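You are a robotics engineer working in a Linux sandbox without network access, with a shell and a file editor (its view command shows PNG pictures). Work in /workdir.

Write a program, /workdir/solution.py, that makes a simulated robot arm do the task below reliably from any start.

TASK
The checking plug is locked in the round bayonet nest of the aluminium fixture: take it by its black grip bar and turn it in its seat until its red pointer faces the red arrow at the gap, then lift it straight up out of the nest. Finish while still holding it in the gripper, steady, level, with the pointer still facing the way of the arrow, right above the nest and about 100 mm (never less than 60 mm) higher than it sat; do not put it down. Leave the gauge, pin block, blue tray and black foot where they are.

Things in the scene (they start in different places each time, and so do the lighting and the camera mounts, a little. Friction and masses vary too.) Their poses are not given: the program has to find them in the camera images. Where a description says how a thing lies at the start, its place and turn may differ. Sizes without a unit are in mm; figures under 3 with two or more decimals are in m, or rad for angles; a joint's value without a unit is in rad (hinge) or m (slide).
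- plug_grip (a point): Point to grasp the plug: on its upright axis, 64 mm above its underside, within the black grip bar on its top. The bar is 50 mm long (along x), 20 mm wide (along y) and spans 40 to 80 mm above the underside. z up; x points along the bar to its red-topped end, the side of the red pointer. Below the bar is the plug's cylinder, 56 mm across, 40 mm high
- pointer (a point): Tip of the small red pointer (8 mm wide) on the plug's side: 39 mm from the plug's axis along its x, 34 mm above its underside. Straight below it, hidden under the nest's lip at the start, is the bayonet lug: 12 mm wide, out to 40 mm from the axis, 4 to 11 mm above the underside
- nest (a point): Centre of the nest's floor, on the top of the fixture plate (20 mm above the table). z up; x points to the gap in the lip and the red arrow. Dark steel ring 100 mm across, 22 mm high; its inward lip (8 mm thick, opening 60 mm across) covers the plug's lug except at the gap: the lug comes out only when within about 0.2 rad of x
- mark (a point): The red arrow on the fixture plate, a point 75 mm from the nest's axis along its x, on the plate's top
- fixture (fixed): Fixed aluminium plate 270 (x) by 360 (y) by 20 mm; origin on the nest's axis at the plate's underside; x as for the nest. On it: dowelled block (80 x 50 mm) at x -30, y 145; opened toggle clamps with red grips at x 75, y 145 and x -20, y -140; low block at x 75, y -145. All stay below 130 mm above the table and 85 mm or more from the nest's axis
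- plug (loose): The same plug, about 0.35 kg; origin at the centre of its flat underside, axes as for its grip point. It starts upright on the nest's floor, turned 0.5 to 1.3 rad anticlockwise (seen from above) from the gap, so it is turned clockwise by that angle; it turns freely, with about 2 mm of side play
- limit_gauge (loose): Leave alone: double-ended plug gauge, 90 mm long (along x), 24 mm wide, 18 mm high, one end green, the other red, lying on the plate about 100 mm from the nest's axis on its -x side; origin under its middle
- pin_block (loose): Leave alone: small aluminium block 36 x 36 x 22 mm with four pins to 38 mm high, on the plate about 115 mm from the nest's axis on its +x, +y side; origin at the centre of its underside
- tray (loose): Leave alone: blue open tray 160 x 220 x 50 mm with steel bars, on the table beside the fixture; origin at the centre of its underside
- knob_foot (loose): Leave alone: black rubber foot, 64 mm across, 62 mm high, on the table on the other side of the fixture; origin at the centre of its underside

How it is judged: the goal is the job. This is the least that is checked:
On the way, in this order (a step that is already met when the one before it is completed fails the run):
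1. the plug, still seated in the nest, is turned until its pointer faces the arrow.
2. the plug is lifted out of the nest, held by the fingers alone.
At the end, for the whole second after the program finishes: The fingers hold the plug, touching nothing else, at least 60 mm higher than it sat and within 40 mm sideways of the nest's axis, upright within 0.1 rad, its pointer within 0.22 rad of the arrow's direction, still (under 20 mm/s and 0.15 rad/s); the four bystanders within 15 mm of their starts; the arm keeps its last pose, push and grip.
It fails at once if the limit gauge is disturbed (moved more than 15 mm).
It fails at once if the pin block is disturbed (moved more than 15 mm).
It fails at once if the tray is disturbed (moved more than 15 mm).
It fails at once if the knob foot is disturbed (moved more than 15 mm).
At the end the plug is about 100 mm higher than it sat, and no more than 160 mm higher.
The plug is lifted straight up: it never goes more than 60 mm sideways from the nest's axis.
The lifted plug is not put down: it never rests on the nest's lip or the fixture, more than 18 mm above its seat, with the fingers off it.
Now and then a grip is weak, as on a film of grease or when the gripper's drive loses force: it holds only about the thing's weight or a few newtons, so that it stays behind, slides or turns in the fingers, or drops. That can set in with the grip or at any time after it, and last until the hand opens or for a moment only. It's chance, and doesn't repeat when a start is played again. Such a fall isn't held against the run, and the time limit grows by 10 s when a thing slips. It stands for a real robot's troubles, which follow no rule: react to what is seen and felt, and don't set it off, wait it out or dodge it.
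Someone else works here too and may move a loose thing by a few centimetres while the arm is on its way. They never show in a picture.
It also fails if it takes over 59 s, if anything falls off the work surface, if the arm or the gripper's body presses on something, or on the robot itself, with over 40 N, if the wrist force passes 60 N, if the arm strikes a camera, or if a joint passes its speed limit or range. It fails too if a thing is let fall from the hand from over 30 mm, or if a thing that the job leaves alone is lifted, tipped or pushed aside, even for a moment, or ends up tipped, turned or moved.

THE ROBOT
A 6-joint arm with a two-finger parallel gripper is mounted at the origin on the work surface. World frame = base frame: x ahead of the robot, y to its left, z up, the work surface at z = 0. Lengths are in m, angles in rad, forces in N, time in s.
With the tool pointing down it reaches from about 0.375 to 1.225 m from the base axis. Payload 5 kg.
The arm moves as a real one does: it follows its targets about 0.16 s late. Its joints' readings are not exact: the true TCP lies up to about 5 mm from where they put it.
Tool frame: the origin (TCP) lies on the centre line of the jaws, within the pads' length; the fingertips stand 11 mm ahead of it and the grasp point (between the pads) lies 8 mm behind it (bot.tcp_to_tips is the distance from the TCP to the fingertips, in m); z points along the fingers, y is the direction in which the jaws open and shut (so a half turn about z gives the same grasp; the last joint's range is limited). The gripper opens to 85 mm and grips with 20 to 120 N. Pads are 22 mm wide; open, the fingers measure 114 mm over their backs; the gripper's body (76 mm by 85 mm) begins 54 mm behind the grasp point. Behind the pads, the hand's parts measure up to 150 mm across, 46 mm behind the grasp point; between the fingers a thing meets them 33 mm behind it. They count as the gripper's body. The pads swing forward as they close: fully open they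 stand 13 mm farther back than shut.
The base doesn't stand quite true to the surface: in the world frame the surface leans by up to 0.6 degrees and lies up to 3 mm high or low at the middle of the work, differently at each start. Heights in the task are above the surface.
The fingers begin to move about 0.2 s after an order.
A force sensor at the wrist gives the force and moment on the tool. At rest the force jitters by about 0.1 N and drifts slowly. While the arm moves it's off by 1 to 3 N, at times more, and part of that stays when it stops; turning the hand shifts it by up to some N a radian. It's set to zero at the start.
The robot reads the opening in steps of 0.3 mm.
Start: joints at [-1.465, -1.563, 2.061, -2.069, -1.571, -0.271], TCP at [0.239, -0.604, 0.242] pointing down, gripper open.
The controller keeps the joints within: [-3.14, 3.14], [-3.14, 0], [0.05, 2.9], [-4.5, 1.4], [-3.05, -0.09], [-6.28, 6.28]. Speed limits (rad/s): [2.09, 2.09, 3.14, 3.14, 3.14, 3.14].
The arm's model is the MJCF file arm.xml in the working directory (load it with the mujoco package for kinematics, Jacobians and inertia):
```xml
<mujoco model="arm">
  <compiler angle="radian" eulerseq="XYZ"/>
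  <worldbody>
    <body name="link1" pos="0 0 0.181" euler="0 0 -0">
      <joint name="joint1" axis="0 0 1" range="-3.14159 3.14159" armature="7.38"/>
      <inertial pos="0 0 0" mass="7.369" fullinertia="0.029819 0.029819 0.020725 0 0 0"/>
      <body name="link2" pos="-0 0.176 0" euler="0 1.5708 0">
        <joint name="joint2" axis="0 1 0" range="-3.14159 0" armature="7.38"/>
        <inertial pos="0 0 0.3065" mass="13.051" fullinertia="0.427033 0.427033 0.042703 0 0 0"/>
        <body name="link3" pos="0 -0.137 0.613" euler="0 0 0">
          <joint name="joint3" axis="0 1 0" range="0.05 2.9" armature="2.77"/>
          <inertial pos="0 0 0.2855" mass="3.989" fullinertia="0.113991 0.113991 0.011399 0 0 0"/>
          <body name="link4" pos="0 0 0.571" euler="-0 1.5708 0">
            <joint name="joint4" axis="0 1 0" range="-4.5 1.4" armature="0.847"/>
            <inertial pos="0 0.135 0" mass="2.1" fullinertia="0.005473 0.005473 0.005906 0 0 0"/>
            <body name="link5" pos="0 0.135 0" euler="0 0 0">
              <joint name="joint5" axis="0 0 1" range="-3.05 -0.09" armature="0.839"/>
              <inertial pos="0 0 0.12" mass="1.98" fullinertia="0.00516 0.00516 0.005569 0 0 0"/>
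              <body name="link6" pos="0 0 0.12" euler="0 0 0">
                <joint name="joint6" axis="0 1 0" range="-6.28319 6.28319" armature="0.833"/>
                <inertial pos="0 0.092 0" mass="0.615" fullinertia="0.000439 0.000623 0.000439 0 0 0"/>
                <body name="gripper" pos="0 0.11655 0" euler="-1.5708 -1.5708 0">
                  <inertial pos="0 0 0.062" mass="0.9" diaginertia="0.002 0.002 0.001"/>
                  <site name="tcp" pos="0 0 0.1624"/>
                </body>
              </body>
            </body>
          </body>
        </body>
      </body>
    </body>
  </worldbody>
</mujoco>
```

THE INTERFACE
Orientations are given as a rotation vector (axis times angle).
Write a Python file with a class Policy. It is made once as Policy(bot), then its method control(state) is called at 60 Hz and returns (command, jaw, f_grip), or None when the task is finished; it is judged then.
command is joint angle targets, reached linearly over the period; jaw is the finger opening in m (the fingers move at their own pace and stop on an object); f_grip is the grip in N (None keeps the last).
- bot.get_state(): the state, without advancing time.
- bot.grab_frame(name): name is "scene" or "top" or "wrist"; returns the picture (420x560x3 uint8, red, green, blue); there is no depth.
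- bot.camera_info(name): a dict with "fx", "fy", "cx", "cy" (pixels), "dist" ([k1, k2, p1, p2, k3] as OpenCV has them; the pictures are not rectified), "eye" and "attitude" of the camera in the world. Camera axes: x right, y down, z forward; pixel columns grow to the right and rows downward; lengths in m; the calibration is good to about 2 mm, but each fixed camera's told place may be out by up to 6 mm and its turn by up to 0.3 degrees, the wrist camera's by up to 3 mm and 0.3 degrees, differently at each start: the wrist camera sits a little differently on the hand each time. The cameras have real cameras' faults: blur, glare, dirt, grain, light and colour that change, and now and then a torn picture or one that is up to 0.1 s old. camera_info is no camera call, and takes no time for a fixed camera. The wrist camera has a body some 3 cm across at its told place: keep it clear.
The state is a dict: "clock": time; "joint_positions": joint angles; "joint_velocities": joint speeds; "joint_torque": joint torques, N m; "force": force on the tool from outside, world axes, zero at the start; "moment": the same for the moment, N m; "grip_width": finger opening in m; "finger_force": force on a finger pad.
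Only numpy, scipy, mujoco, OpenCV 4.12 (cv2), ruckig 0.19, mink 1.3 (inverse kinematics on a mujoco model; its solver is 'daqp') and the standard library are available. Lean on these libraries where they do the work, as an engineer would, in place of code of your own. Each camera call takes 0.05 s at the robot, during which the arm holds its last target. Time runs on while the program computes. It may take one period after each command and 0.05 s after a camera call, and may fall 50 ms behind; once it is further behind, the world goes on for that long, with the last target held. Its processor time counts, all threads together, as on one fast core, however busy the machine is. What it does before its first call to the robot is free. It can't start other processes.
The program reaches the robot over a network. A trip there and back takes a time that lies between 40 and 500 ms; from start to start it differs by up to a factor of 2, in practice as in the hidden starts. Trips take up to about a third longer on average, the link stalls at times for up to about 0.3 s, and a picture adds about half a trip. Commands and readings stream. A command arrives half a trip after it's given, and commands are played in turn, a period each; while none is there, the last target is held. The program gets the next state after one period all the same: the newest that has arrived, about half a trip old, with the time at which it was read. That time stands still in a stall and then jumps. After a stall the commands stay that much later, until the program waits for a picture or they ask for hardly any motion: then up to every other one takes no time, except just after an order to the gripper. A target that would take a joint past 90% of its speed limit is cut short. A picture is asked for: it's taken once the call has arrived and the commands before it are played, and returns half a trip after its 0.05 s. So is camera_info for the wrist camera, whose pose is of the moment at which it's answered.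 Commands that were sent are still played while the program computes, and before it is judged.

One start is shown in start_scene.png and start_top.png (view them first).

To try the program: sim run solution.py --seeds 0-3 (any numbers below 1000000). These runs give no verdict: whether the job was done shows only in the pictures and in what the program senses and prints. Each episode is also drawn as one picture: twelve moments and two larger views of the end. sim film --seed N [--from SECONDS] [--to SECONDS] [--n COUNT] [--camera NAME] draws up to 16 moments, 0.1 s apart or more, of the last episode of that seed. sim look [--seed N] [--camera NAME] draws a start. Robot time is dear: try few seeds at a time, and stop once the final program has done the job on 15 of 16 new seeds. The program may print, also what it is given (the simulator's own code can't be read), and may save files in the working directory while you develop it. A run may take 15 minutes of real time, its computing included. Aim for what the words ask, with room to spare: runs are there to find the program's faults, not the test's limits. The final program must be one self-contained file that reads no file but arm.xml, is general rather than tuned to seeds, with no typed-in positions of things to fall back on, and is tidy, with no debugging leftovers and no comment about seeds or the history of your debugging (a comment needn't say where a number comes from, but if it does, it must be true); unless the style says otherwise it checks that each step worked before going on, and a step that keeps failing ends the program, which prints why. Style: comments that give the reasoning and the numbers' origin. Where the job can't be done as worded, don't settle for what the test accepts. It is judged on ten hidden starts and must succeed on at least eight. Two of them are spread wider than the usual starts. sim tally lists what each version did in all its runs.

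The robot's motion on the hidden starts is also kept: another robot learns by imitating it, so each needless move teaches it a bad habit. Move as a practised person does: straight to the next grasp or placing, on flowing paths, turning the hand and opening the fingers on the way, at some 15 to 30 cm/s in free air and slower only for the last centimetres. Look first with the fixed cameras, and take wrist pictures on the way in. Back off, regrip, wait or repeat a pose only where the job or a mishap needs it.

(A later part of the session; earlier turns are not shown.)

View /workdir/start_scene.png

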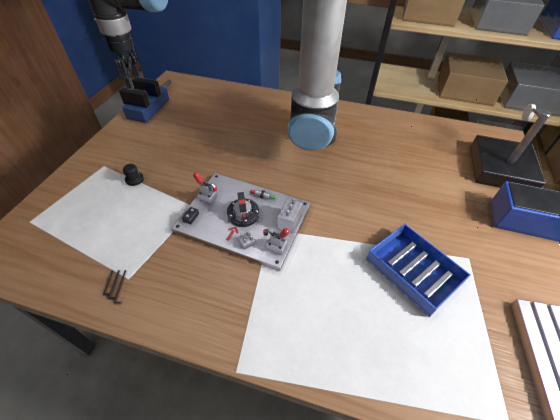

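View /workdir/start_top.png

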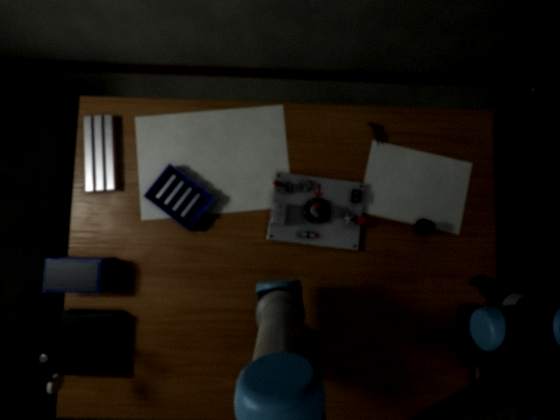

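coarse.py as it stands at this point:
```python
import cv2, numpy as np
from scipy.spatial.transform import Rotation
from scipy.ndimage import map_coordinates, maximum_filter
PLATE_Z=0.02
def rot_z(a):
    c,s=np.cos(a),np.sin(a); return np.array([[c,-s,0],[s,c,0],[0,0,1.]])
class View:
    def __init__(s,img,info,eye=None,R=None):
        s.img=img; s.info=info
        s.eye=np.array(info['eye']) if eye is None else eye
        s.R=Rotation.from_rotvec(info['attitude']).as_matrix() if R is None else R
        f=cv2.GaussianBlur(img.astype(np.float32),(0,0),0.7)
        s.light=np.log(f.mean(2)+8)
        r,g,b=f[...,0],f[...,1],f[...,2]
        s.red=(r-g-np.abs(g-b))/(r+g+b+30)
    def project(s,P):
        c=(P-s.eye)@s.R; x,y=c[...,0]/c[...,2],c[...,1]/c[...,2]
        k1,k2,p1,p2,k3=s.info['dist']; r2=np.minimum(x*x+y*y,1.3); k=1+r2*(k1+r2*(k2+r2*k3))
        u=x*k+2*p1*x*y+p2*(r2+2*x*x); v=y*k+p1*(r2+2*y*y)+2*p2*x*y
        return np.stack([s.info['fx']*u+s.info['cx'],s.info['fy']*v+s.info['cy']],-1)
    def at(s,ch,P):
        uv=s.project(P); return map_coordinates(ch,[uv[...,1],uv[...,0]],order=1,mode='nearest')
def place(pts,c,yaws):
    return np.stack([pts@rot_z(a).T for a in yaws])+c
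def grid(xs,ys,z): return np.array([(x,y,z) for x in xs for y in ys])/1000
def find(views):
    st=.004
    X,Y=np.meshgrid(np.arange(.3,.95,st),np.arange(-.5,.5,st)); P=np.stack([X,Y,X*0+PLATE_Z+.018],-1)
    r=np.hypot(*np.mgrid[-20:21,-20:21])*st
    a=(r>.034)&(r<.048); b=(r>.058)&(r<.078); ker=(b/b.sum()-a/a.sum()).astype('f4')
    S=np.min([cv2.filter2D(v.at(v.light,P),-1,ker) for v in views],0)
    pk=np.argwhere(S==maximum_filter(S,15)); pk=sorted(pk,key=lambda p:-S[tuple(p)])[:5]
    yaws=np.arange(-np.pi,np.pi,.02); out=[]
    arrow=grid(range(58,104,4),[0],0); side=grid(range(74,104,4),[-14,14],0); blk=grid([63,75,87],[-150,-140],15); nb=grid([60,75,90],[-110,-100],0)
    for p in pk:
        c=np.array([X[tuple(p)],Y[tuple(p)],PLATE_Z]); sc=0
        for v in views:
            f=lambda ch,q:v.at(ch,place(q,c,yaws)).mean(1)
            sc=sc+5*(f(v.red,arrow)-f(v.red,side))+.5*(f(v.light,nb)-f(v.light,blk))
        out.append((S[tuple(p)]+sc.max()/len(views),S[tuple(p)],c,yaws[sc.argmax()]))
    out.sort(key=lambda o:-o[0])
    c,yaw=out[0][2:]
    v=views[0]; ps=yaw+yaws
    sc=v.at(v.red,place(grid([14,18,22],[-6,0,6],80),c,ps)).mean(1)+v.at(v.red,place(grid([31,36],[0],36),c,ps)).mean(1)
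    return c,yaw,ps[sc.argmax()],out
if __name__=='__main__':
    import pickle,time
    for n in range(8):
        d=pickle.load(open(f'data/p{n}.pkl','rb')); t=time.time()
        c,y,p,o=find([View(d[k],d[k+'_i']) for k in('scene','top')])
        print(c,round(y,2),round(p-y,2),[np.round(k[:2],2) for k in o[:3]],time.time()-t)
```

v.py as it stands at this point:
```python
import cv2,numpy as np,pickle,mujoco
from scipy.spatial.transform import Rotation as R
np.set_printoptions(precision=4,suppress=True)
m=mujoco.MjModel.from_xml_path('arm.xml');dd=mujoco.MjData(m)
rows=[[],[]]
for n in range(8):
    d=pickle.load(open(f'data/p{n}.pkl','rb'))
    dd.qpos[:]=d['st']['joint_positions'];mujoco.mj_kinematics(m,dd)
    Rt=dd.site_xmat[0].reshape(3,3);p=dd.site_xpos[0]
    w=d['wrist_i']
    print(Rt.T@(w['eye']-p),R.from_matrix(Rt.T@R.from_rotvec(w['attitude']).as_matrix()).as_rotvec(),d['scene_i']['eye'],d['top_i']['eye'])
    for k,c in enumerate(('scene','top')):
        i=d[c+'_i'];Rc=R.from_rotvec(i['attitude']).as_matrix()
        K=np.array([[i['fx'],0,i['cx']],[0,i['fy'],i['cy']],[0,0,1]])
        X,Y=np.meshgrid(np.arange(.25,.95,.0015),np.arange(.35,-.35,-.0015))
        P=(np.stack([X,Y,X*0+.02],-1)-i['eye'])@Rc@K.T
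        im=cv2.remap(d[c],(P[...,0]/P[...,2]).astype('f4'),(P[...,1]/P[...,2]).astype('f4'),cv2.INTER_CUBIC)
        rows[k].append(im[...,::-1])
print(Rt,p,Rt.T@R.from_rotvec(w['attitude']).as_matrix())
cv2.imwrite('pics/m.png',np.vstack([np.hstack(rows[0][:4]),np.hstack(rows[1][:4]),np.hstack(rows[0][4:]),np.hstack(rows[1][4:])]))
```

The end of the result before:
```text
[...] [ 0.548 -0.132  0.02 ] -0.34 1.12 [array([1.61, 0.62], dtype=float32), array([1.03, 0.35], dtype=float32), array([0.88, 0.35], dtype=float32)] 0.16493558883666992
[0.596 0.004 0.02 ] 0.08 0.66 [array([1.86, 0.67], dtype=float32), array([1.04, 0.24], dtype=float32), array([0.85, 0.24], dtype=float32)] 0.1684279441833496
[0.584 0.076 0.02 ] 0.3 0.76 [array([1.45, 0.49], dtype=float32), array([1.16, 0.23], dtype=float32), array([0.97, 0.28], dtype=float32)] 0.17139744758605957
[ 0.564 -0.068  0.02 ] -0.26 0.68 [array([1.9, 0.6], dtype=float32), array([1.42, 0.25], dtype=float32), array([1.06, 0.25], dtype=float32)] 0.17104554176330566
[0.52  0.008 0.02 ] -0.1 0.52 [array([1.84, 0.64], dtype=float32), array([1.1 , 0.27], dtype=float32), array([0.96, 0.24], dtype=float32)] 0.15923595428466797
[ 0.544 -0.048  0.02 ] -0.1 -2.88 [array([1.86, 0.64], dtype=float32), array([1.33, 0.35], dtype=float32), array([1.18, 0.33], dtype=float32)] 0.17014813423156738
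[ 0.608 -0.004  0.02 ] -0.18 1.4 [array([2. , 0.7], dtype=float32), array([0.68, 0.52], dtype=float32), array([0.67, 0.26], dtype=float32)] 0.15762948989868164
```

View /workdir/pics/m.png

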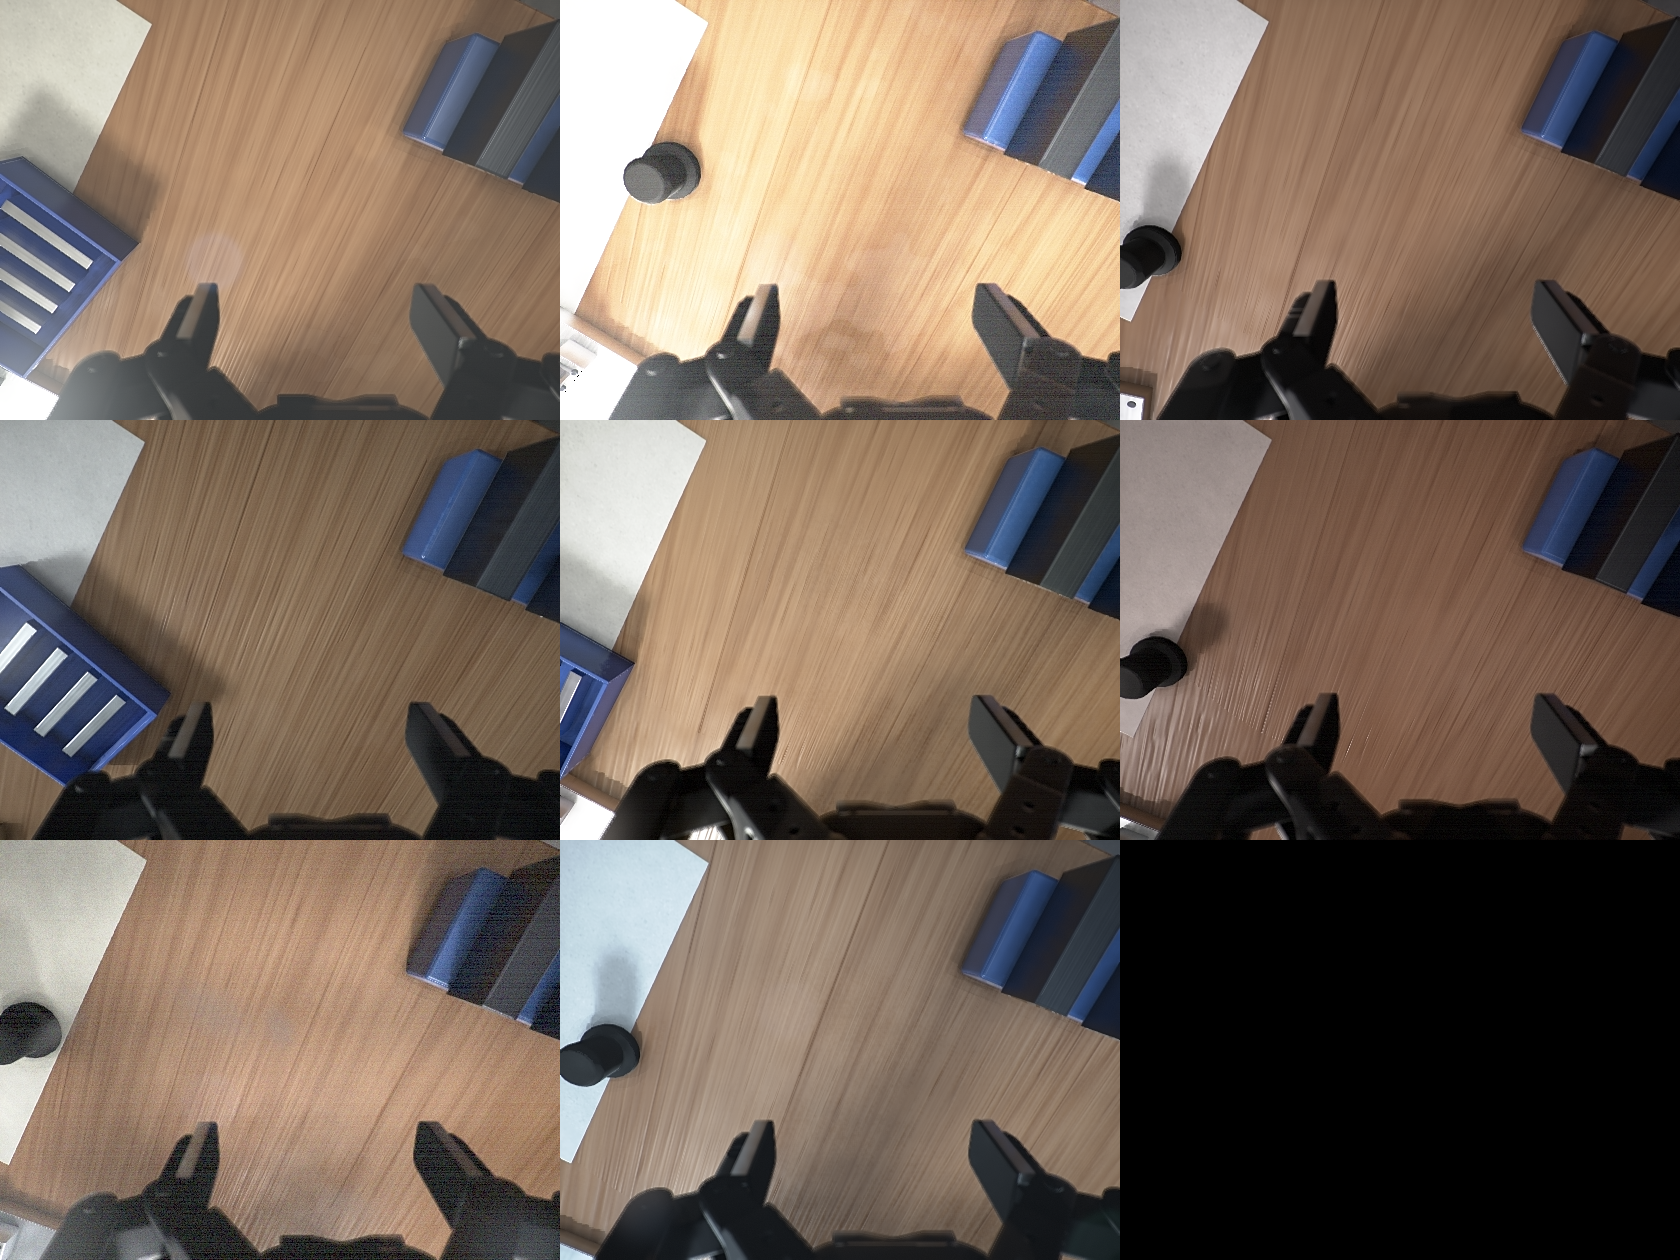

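```bash
cd /workdir; python - <<'E'
src=open('coarse.py').read().split("if __name__")[0].replace("ps=yaw+yaws","ps=yaw+np.arange(.3,1.5,.02)").replace("v=views[0]; ","v=views[0]; ")
src+='''
import mujoco, mink, pickle, os
from ruckig import Ruckig, InputParameter, Trajectory
DT=1/60
def hand_R(yaw): return rot_z(yaw)@np.diag([1.,-1,-1])
class Policy:
    def __init__(s,bot):
        s.bot=bot; s.m=mujoco.MjModel.from_xml_path('arm.xml'); s.cfg=mink.Configuration(s.m)
        s.task=mink.FrameTask('tcp','site',1.,.3); s.g=s.run(); s.jaw=.085
    def ik(s,x):
        s.task.set_target(mink.SE3.from_rotation_and_translation(mink.SO3.from_matrix(hand_R(x[3])),x[:3]))
        for _ in range(2): s.cfg.integrate_inplace(mink.solve_ik(s.cfg,[s.task],1.,'daqp',1e-9),1.)
        return s.cfg.q.copy()
    def move(s,g):
        i=InputParameter(4); i.current_position=list(s.x); i.target_position=list(g); i.max_velocity=[.28]*3+[1.2]; i.max_acceleration=[.6]*3+[3]; i.max_jerk=[3]*3+[15]
        tr=Trajectory(4); Ruckig(4).calculate(i,tr)
        for t in np.arange(DT,tr.duration+DT,DT):
            s.x=np.array(tr.at_time(min(t,tr.duration))[0]); yield s.ik(s.x)
        for _ in range(25): yield s.ik(s.x)
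    def run(s):
        b=s.bot; d={'st':s.st}
        for c in ('scene','top','wrist'): d[c]=b.grab_frame(c); d[c+'_i']=b.camera_info(c)
        c,y,p,_=find([View(d[k],d[k+'_i']) for k in('scene','top')]); d['coarse']=(c,y,p)
        s.cfg.update(s.st['joint_positions']); T=s.cfg.get_transform_frame_to_world('tcp','site').as_matrix()
        s.x=np.r_[T[:3,3],np.arctan2(T[1,0],T[0,0])]; d['w']=[]
        for z,j in((.17,.085),(.135,.05)):
            s.jaw=j
            yield from s.move(np.r_[c[:2],z,p])
            d['w'].append((b.grab_frame('wrist'),b.camera_info('wrist'),b.get_state(),s.x.copy()))
        pickle.dump(d,open(f'data/h{int(c[0]*1000)}_{int(c[1]*1000)}.pkl','wb')); print(c,y,p)
    def control(s,st):
        s.st=st; q=next(s.g,None)
        return None if q is None else (q,s.jaw,60)
'''
open('probe2.py','w').write(src)
E
sim run probe2.py --seeds 8-13; python -c "
import cv2,numpy as np,pickle,glob
ds=[pickle.load(open(f,'rb')) for f in sorted(glob.glob('data/h*'))]
ims=[d['w'][k][0][...,::-1] for k in (0,1) for d in ds]
cv2.imwrite('pics/m.png',np.vstack([np.hstack(ims[i:i+3]) for i in range(0,12,3)]))"
```

View /workdir/pics/m.png

```text
seed 8: ran (8.59 s, 0.17 s of it while the program computed)
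  peaks (forces smoothed over 0.04 s; joint_speed as a share of its limit): {'wrist_N': 2.32, 'joint_speed': 0.31}
  printed:
    [0.6   0.076 0.02 ] 0.21840734641020987 1.1984073464102105
seed 9: ran (8.54 s, 0.2 s of it while the program computed)
  peaks (forces smoothed over 0.04 s; joint_speed as a share of its limit): {'wrist_N': 1.11, 'joint_speed': 0.27}
  printed:
    [ 0.632 -0.04   0.02 ] 0.21840734641020987 1.5784073464102109
seed 10: ran (9.12 s, 0.26 s of it while the program computed)
  peaks (forces smoothed over 0.04 s; joint_speed as a share of its limit): {'wrist_N': 1.07, 'joint_speed': 0.31}
  printed:
    [ 0.572 -0.008  0.02 ] -0.24159265358979054 1.0584073464102104
seed 11: ran (8.95 s, 0.21 s of it while the program computed)
  peaks (forces smoothed over 0.04 s; joint_speed as a share of its limit): {'wrist_N': 2.45, 'joint_speed': 0.3}
  printed:
    [ 0.52  -0.088  0.02 ] -0.3015926535897906 0.31840734641020974
seed 12: ran (9.32 s, 0.1 s of it while the program computed)
  peaks (forces smoothed over 0.04 s; joint_speed as a share of its limit): {'wrist_N': 2.42, 'joint_speed': 0.32}
  printed:
    [0.532 0.012 0.02 ] -0.2015926535897905 0.4184073464102098
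seed 13: ran (8.17 s, 0.1 s of it while the program computed)
  peaks (forces smoothed over 0.04 s; joint_speed as a share of its limit): {'wrist_N': 1.14, 'joint_speed': 0.3}
  printed:
    [ 0.608 -0.044  0.02 ] -0.14159265358979045 0.3984073464102098
seed 8 drawn, picture: /workdir/pics/film_14_8.png
seed 9 drawn, picture: /workdir/pics/film_14_9.png
seed 10 drawn, picture: /workdir/pics/film_14_10.png
seed 11 drawn, picture: /workdir/pics/film_14_11.png
seed 12 drawn, picture: /workdir/pics/film_14_12.png
seed 13 drawn, picture: /workdir/pics/film_14_13.png
6 run
```

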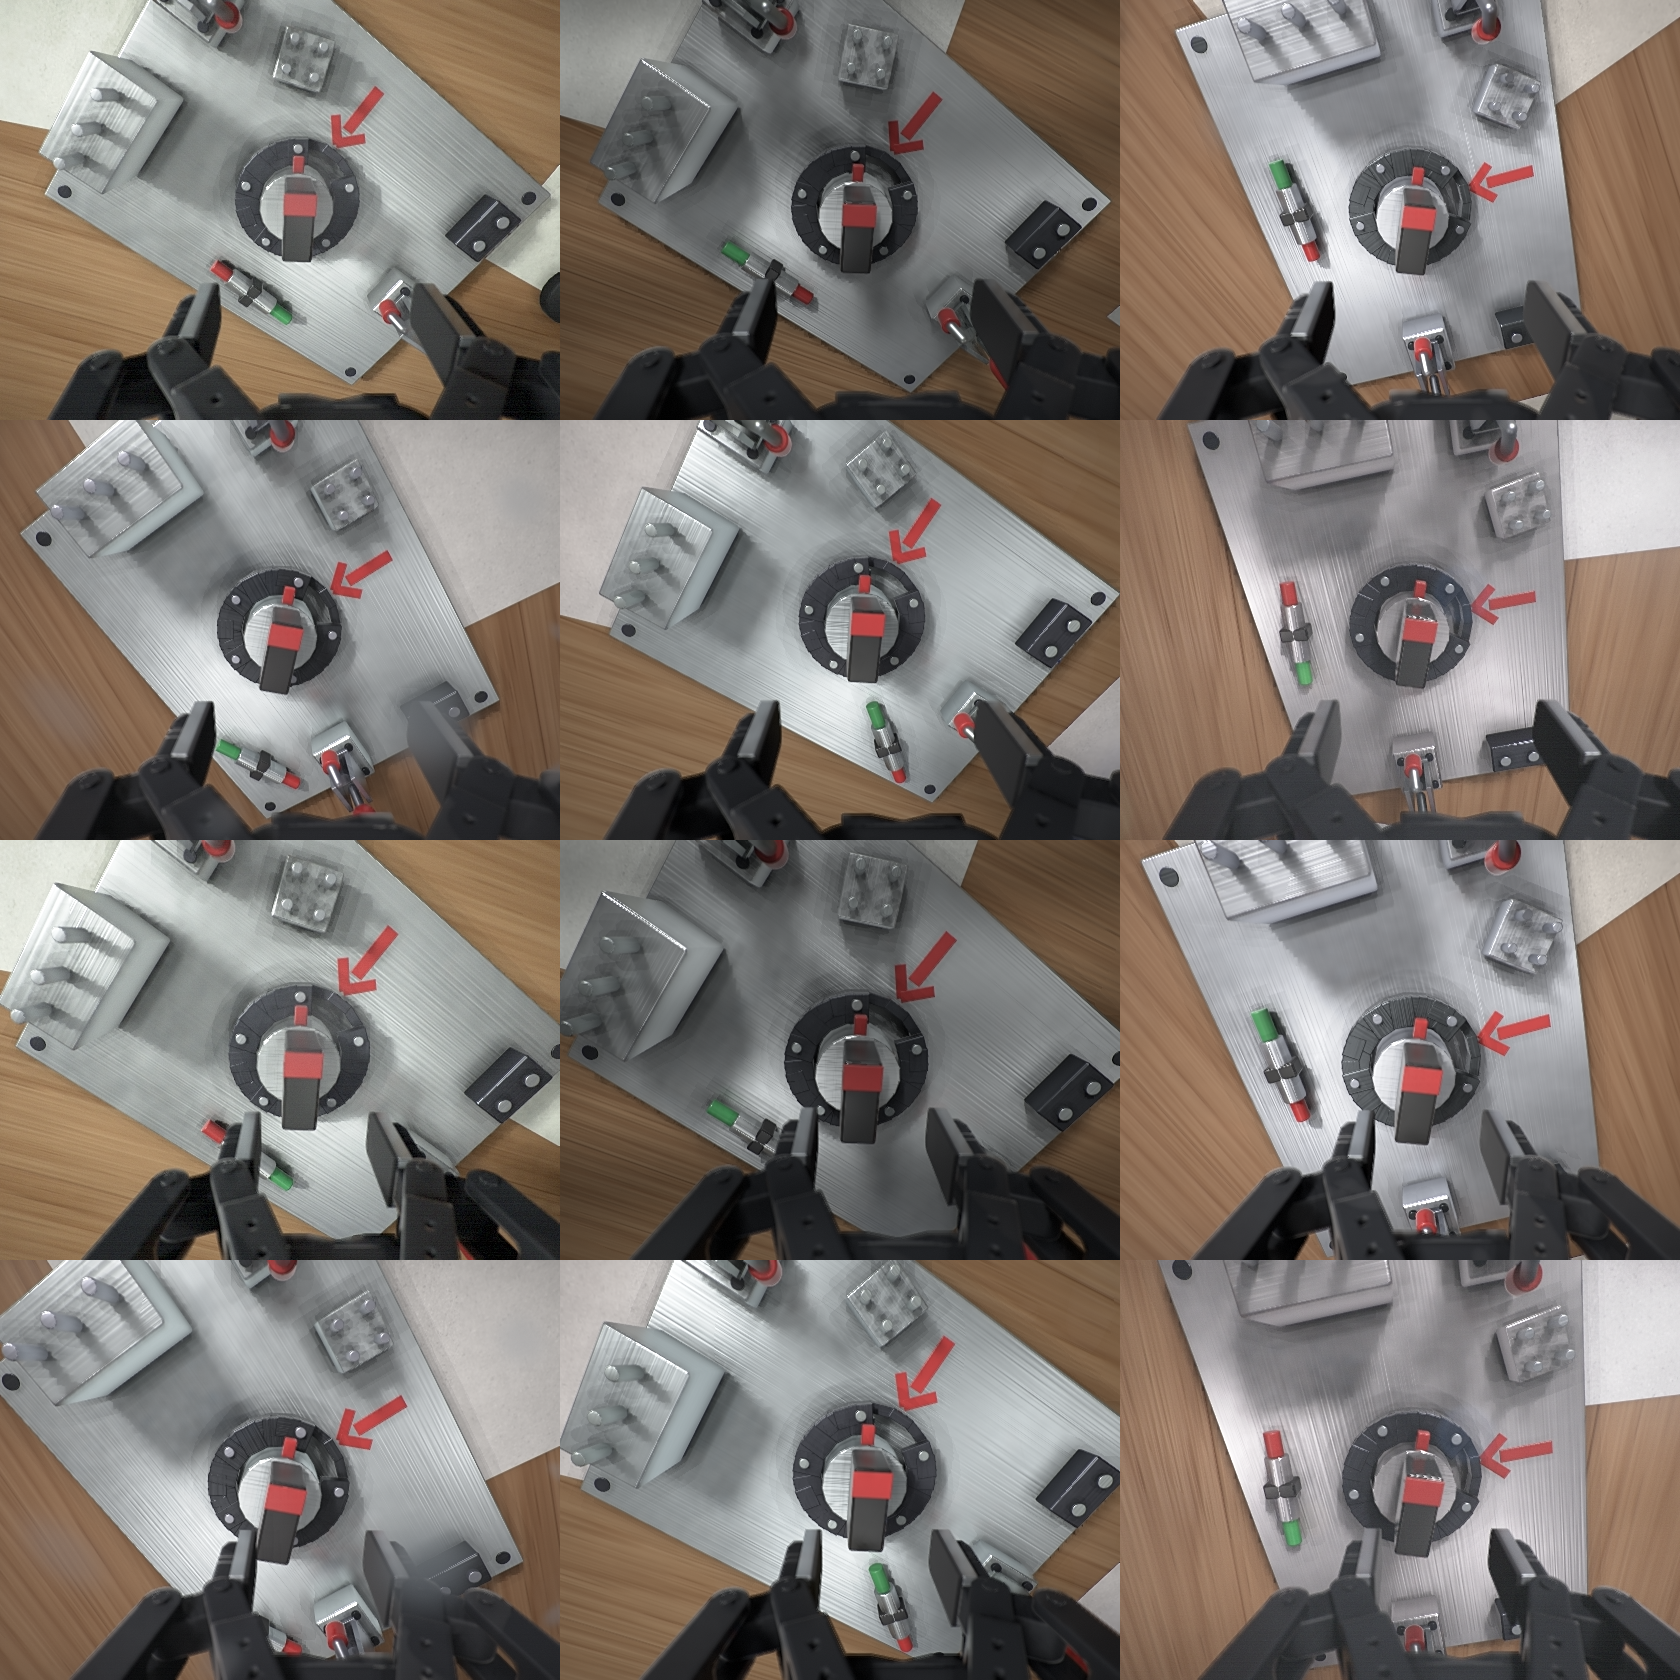

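```bash
cd /workdir; cat > v2.py <<'E'
from coarse import *
import pickle,glob
ds=[pickle.load(open(f,'rb')) for f in sorted(glob.glob('data/h*'))]
a=[cv2.resize(ds[k]['w'][1][0][70:320,200:420,::-1],None,fx=4,fy=4,interpolation=cv2.INTER_CUBIC) for k in (0,4)]
b=cv2.resize(ds[0]['wrist'][260:400,100:540,::-1],None,fx=4,fy=4,interpolation=cv2.INTER_CUBIC)
b=(255*(b/255.)**.7).astype('u1')
d=ds[0]; v=View(d['wrist'],d['wrist_i'])
import mujoco
m=mujoco.MjModel.from_xml_path('arm.xml');dd=mujoco.MjData(m)
dd.qpos[:]=d['st']['joint_positions'];mujoco.mj_kinematics(m,dd)
Rt=dd.site_xmat[0].reshape(3,3);p=dd.site_xpos[0]
for x in(-.011,.011):
  for y in(-.0426,.0426):
    for z in(-.002,-.039):
      u=(v.project(p+Rt@[x,y,z])-[100,260]+.5)*4-.5; cv2.circle(b,tuple(u.round().astype(int)),3,(0,255,0),-1)
cv2.imwrite('pics/m.png',np.vstack([np.hstack(a),b]))
E
python v2.py
```

View /workdir/pics/m.png

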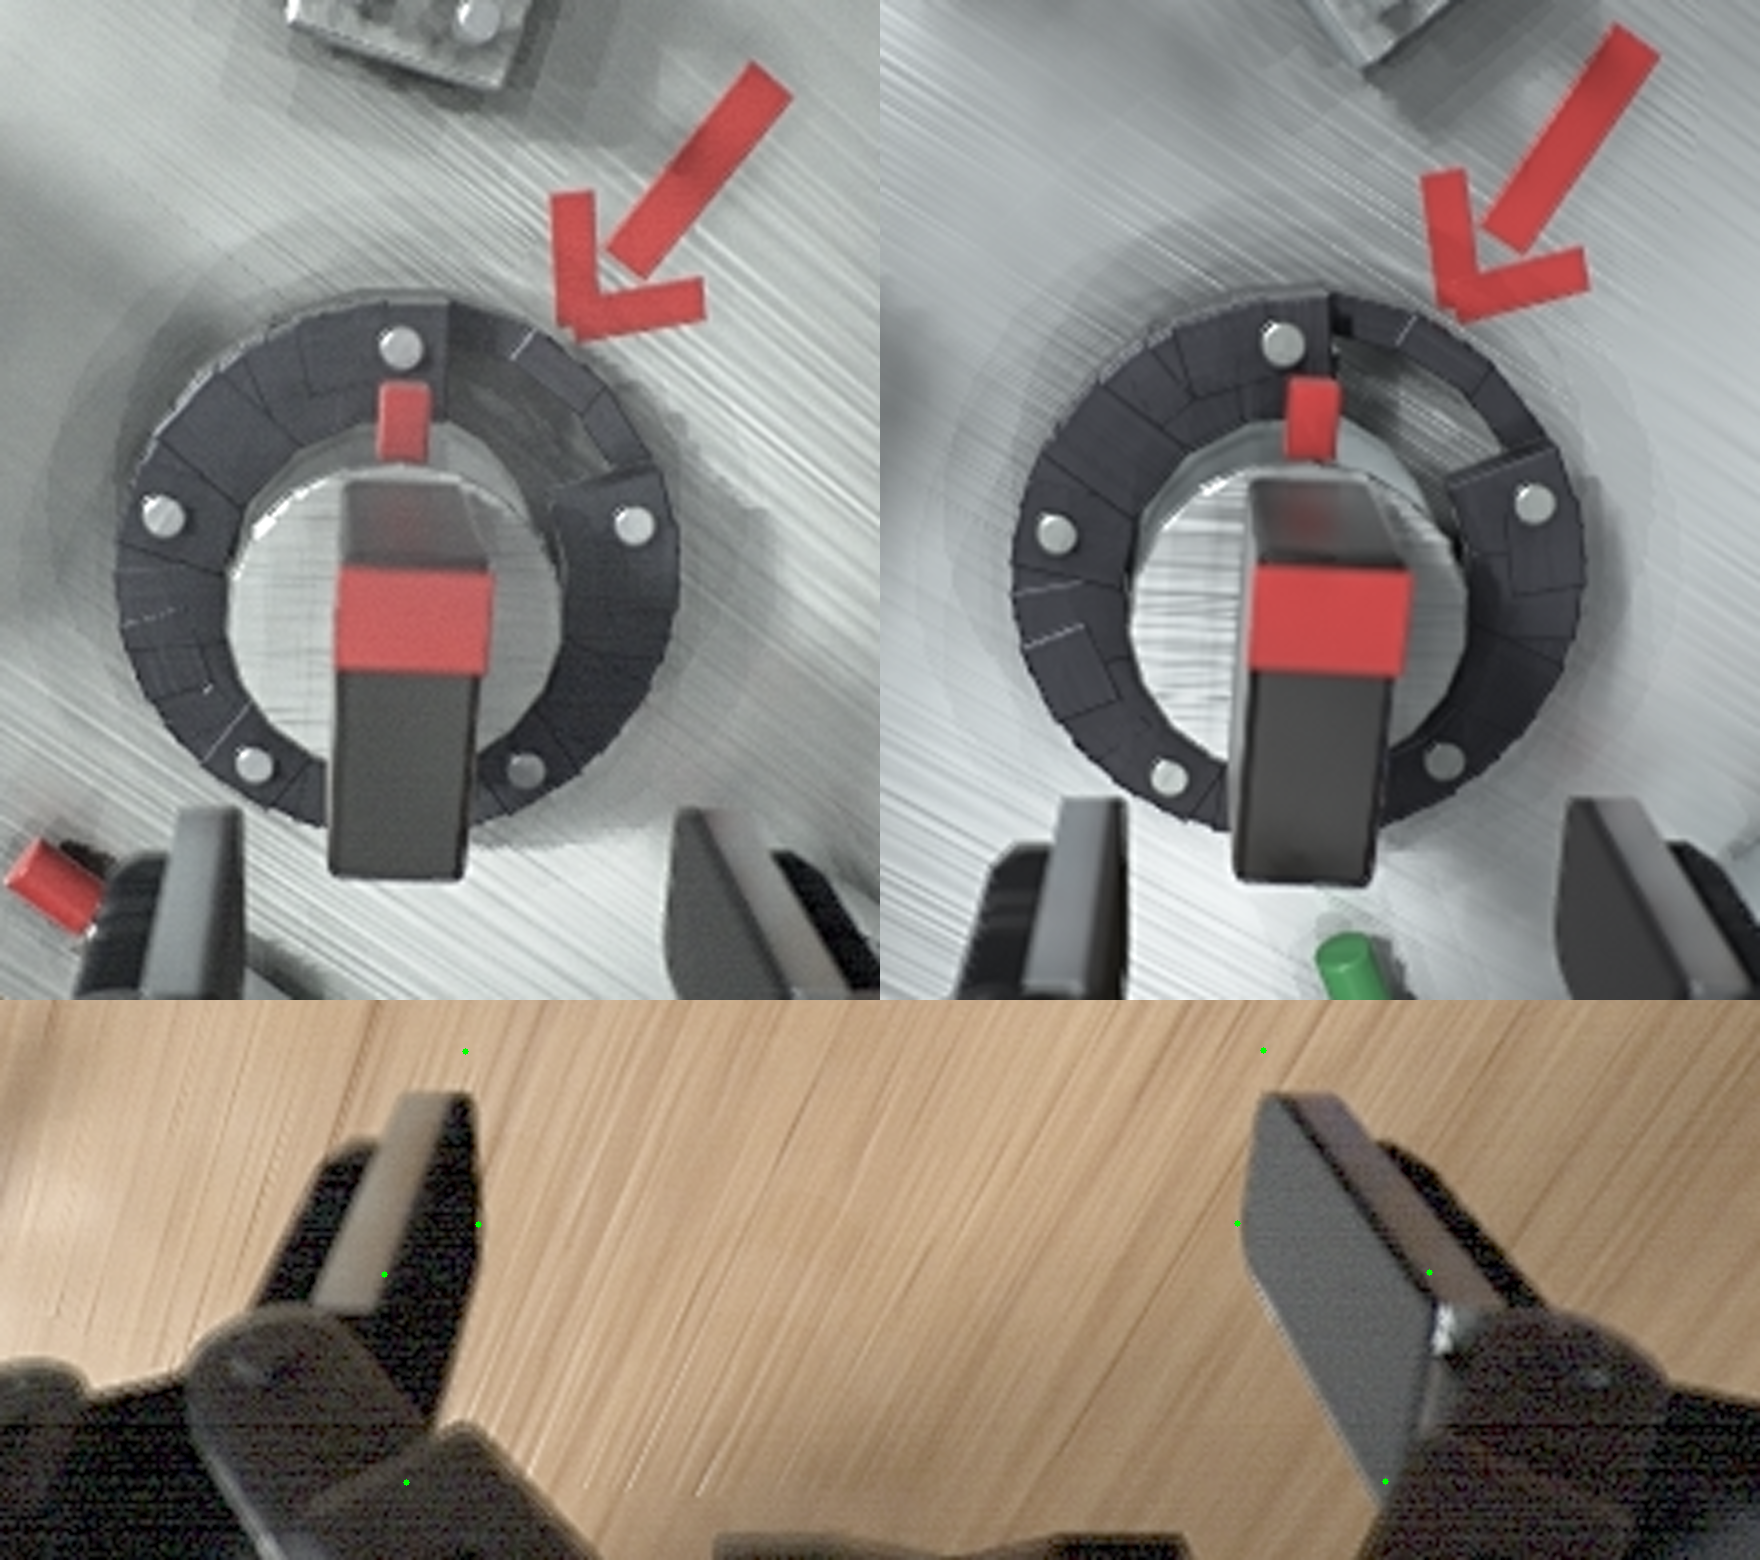

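```bash
cd /workdir; cat > fit.py <<'E'
from coarse import *
from scipy.optimize import least_squares
import pickle,glob,mujoco
np.set_printoptions(precision=2,suppress=True,linewidth=160)
m=mujoco.MjModel.from_xml_path('arm.xml');dd=mujoco.MjData(m)
def fk(q):
    dd.qpos[:]=q;mujoco.mj_kinematics(m,dd); return dd.site_xmat[0].reshape(3,3).copy(),dd.site_xpos[0].copy()
def line(a,b,ch,n):
    a,b=np.array(a,float),np.array(b,float); t=(np.arange(n)+1)/(n+1); d=(b-a)/np.linalg.norm(b-a)
    return np.c_[(a+t[:,None]*(b-a))/1000,np.tile(d,(n,1)),np.full(n,ch)]
def arc(c,r,ch,n,a0=0,a1=2*np.pi):
    a=a0+(a1-a0)*(np.arange(n)+.5)/n
    return np.c_[(np.array(c)+r*np.c_[np.cos(a),np.sin(a),0*a])/1000,-np.sin(a),np.cos(a),0*a,np.full(n,ch)]
LIGHT,DARK,RED=0,1,2
def search(v,P,T,ch,reach):
    uv=v.project(P); t=v.project(P+1e-4*T)-uv; t/=np.linalg.norm(t,axis=1)[:,None]; n=np.c_[t[:,1],-t[:,0]]
    s=np.arange(-reach-1,reach+1.01,.5); pts=uv[:,None]+s[None,:,None]*n[:,None]
    g=np.zeros((len(P),len(s)))
    for k,(im,sg) in enumerate(((v.lin,1),(v.lin,-1),(v.redl,1))):
        w=ch==k
        g[w]=sg*map_coordinates(im,[pts[w,:,1],pts[w,:,0]],order=1,mode='nearest')
    g=np.gradient(g,axis=1)*2; i=g[:,2:-2].argmax(1)+2; r=np.arange(len(P)); a,b,c=g[r,i-1],g[r,i],g[r,i+1]
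    off=s[i]+.25*(a-c)/np.minimum(a-2*b+c,-1e-9)
    ok=(b>=a)&(b>=c)&(b>3)&(uv>4).all(1)&(uv<[555,415]).all(1)
    return uv+off[:,None]*n,n,ok
def prep(v):
    f=cv2.GaussianBlur(v.img.astype('f4'),(0,0),.8); v.lin=f.mean(2); v.redl=f[...,0]-(f[...,1]+f[...,2])/2; return v
def fit(v,E,R0,p0,sig,reaches):
    x=np.zeros(6); sig=np.array(sig)
    def pose(x): return Rotation.from_rotvec(x[3:]*sig[3:]).as_matrix()@R0,p0+x[:3]*sig[:3]
    for reach in reaches:
        R,p=pose(x); tg,n,ok=search(v,E[:,:3]@R.T+p,E[:,3:6]@R.T,E[:,6],reach)
        def res(x):
            R,p=pose(x); return ((v.project(E[:,:3]@R.T+p)-tg)*n).sum(1)
        x=least_squares(lambda x:np.r_[res(x)[ok],x*.7],x,loss='cauchy',f_scale=max(.5,reach/5),max_nfev=8).x
    r=res(x); return *pose(x),r,ok,tg
def pads(w=42.6,z=-2):
    E=[]
    for s in(1,-1):
        ch=DARK if s>0 else LIGHT
        E+=[line((11,s*(w+7),z),(11,s*w,z),ch,6),line((11,s*w,z),(-11,s*w,z),ch,10),line((-11,s*w,z),(-11,s*w,z-26),ch,12)]
    return np.vstack(E)
def draw(v,E,R,p,r,ok,tg,box,k=3):
    x0,y0,x1,y1=box; im=cv2.resize(v.img[y0:y1,x0:x1,::-1],None,fx=k,fy=k,interpolation=cv2.INTER_CUBIC)
    for u,o,rr in zip(v.project(E[:,:3]@R.T+p),ok,r):
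        cv2.circle(im,tuple(((u-[x0,y0]+.5)*k-.5).round().astype(int)),1,(0,255,0) if o and abs(rr)<1 else (255,0,255),-1)
    return im
def handview(d):
    Rt,pt=fk(d['st']['joint_positions']); v=prep(View(d['wrist'],d['wrist_i'])); v.eye=Rt.T@(v.eye-pt); v.R=Rt.T@v.R; return v
if __name__=='__main__':
    ims=[]
    for f in sorted(glob.glob('data/[ph]*')):
        d=pickle.load(open(f,'rb')); v=handview(d); E=pads()
        E[:,6]=1-E[:,6]
        o=fit(v,E,np.eye(3),np.array([-.002,0,0]),[.003]*3+[.001]*3,(14,8,4,2))
        print(f,o[1]*1000,((abs(o[2])<1)&o[3]).mean(),[round(float(np.median(s)),1) for s in np.split(o[2],[6,16,28,34,44])])
        ims.append(draw(v,E,*o,(170,260,470,390),2))
    ims.append(ims[0]*0)
    cv2.imwrite('pics/m.png',np.vstack([np.hstack(ims[i:i+3]) for i in range(0,15,3)]))
E
python fit.py
```

View /workdir/pics/m.png

```text
data/h520_-87.pkl [-9.21  2.93 10.17] 0.25 [0.3, 0.7, 1.1, -0.3, 1.0, -0.1]
data/h532_12.pkl [-4.22 -0.1  10.63] 0.23214285714285715 [0.9, -0.0, 2.0, -1.4, 0.3, 0.3]
data/h572_-7.pkl [-1.37  1.   -2.01] 0.21428571428571427 [0.1, 1.5, -0.4, -0.4, -0.2, 0.1]
data/h600_76.pkl [-11.58   2.28  -0.16] 0.10714285714285714 [-1.6, 1.9, 0.3, 1.5, 1.9, -1.0]
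data/h608_-43.pkl [-9.44  4.57 14.08] 0.17857142857142858 [-0.7, 1.2, 0.7, 2.9, 0.1, -0.3]
data/h632_-39.pkl [-12.52   4.42  11.82] 0.23214285714285715 [0.2, -0.3, -1.6, -1.9, 0.0, 0.2]
data/p0.pkl [-2.95  5.01 -3.53] 0.10714285714285714 [0.2, 1.1, 0.6, -49.1, 0.0, -1.6]
data/p1.pkl [-7.83  2.94  8.02] 0.26785714285714285 [-0.4, 0.2, 1.5, 0.6, 0.8, -0.5]
data/p2.pkl [-8.83  3.78  1.84] 0.35714285714285715 [1.0, 1.2, 0.0, 142620804.7, 0.6, -1.4]
data/p3.pkl [-3.57  4.72  1.87] 0.21428571428571427 [-0.6, 2.3, 2.8, -1.5, -0.2, 0.7]
data/p4.pkl [-8.52  1.29  9.87] 0.19642857142857142 [-0.2, 0.5, -1.5, 2.2, 0.4, -0.2]
data/p5.pkl [-2.    0.85  6.59] 0.03571428571428571 [0.2, -0.1, 1.7, -0.0, -0.3, -1.4]
data/p6.pkl [-7.84  2.99  8.13] 0.26785714285714285 [0.7, -0.4, 0.5, -0.2, -0.2, -0.6]
data/p7.pkl [-9.12 -0.95  5.03] 0.19642857142857142 [-0.2, 0.6, -0.1, 0.2, -0.6, 1.0]
```

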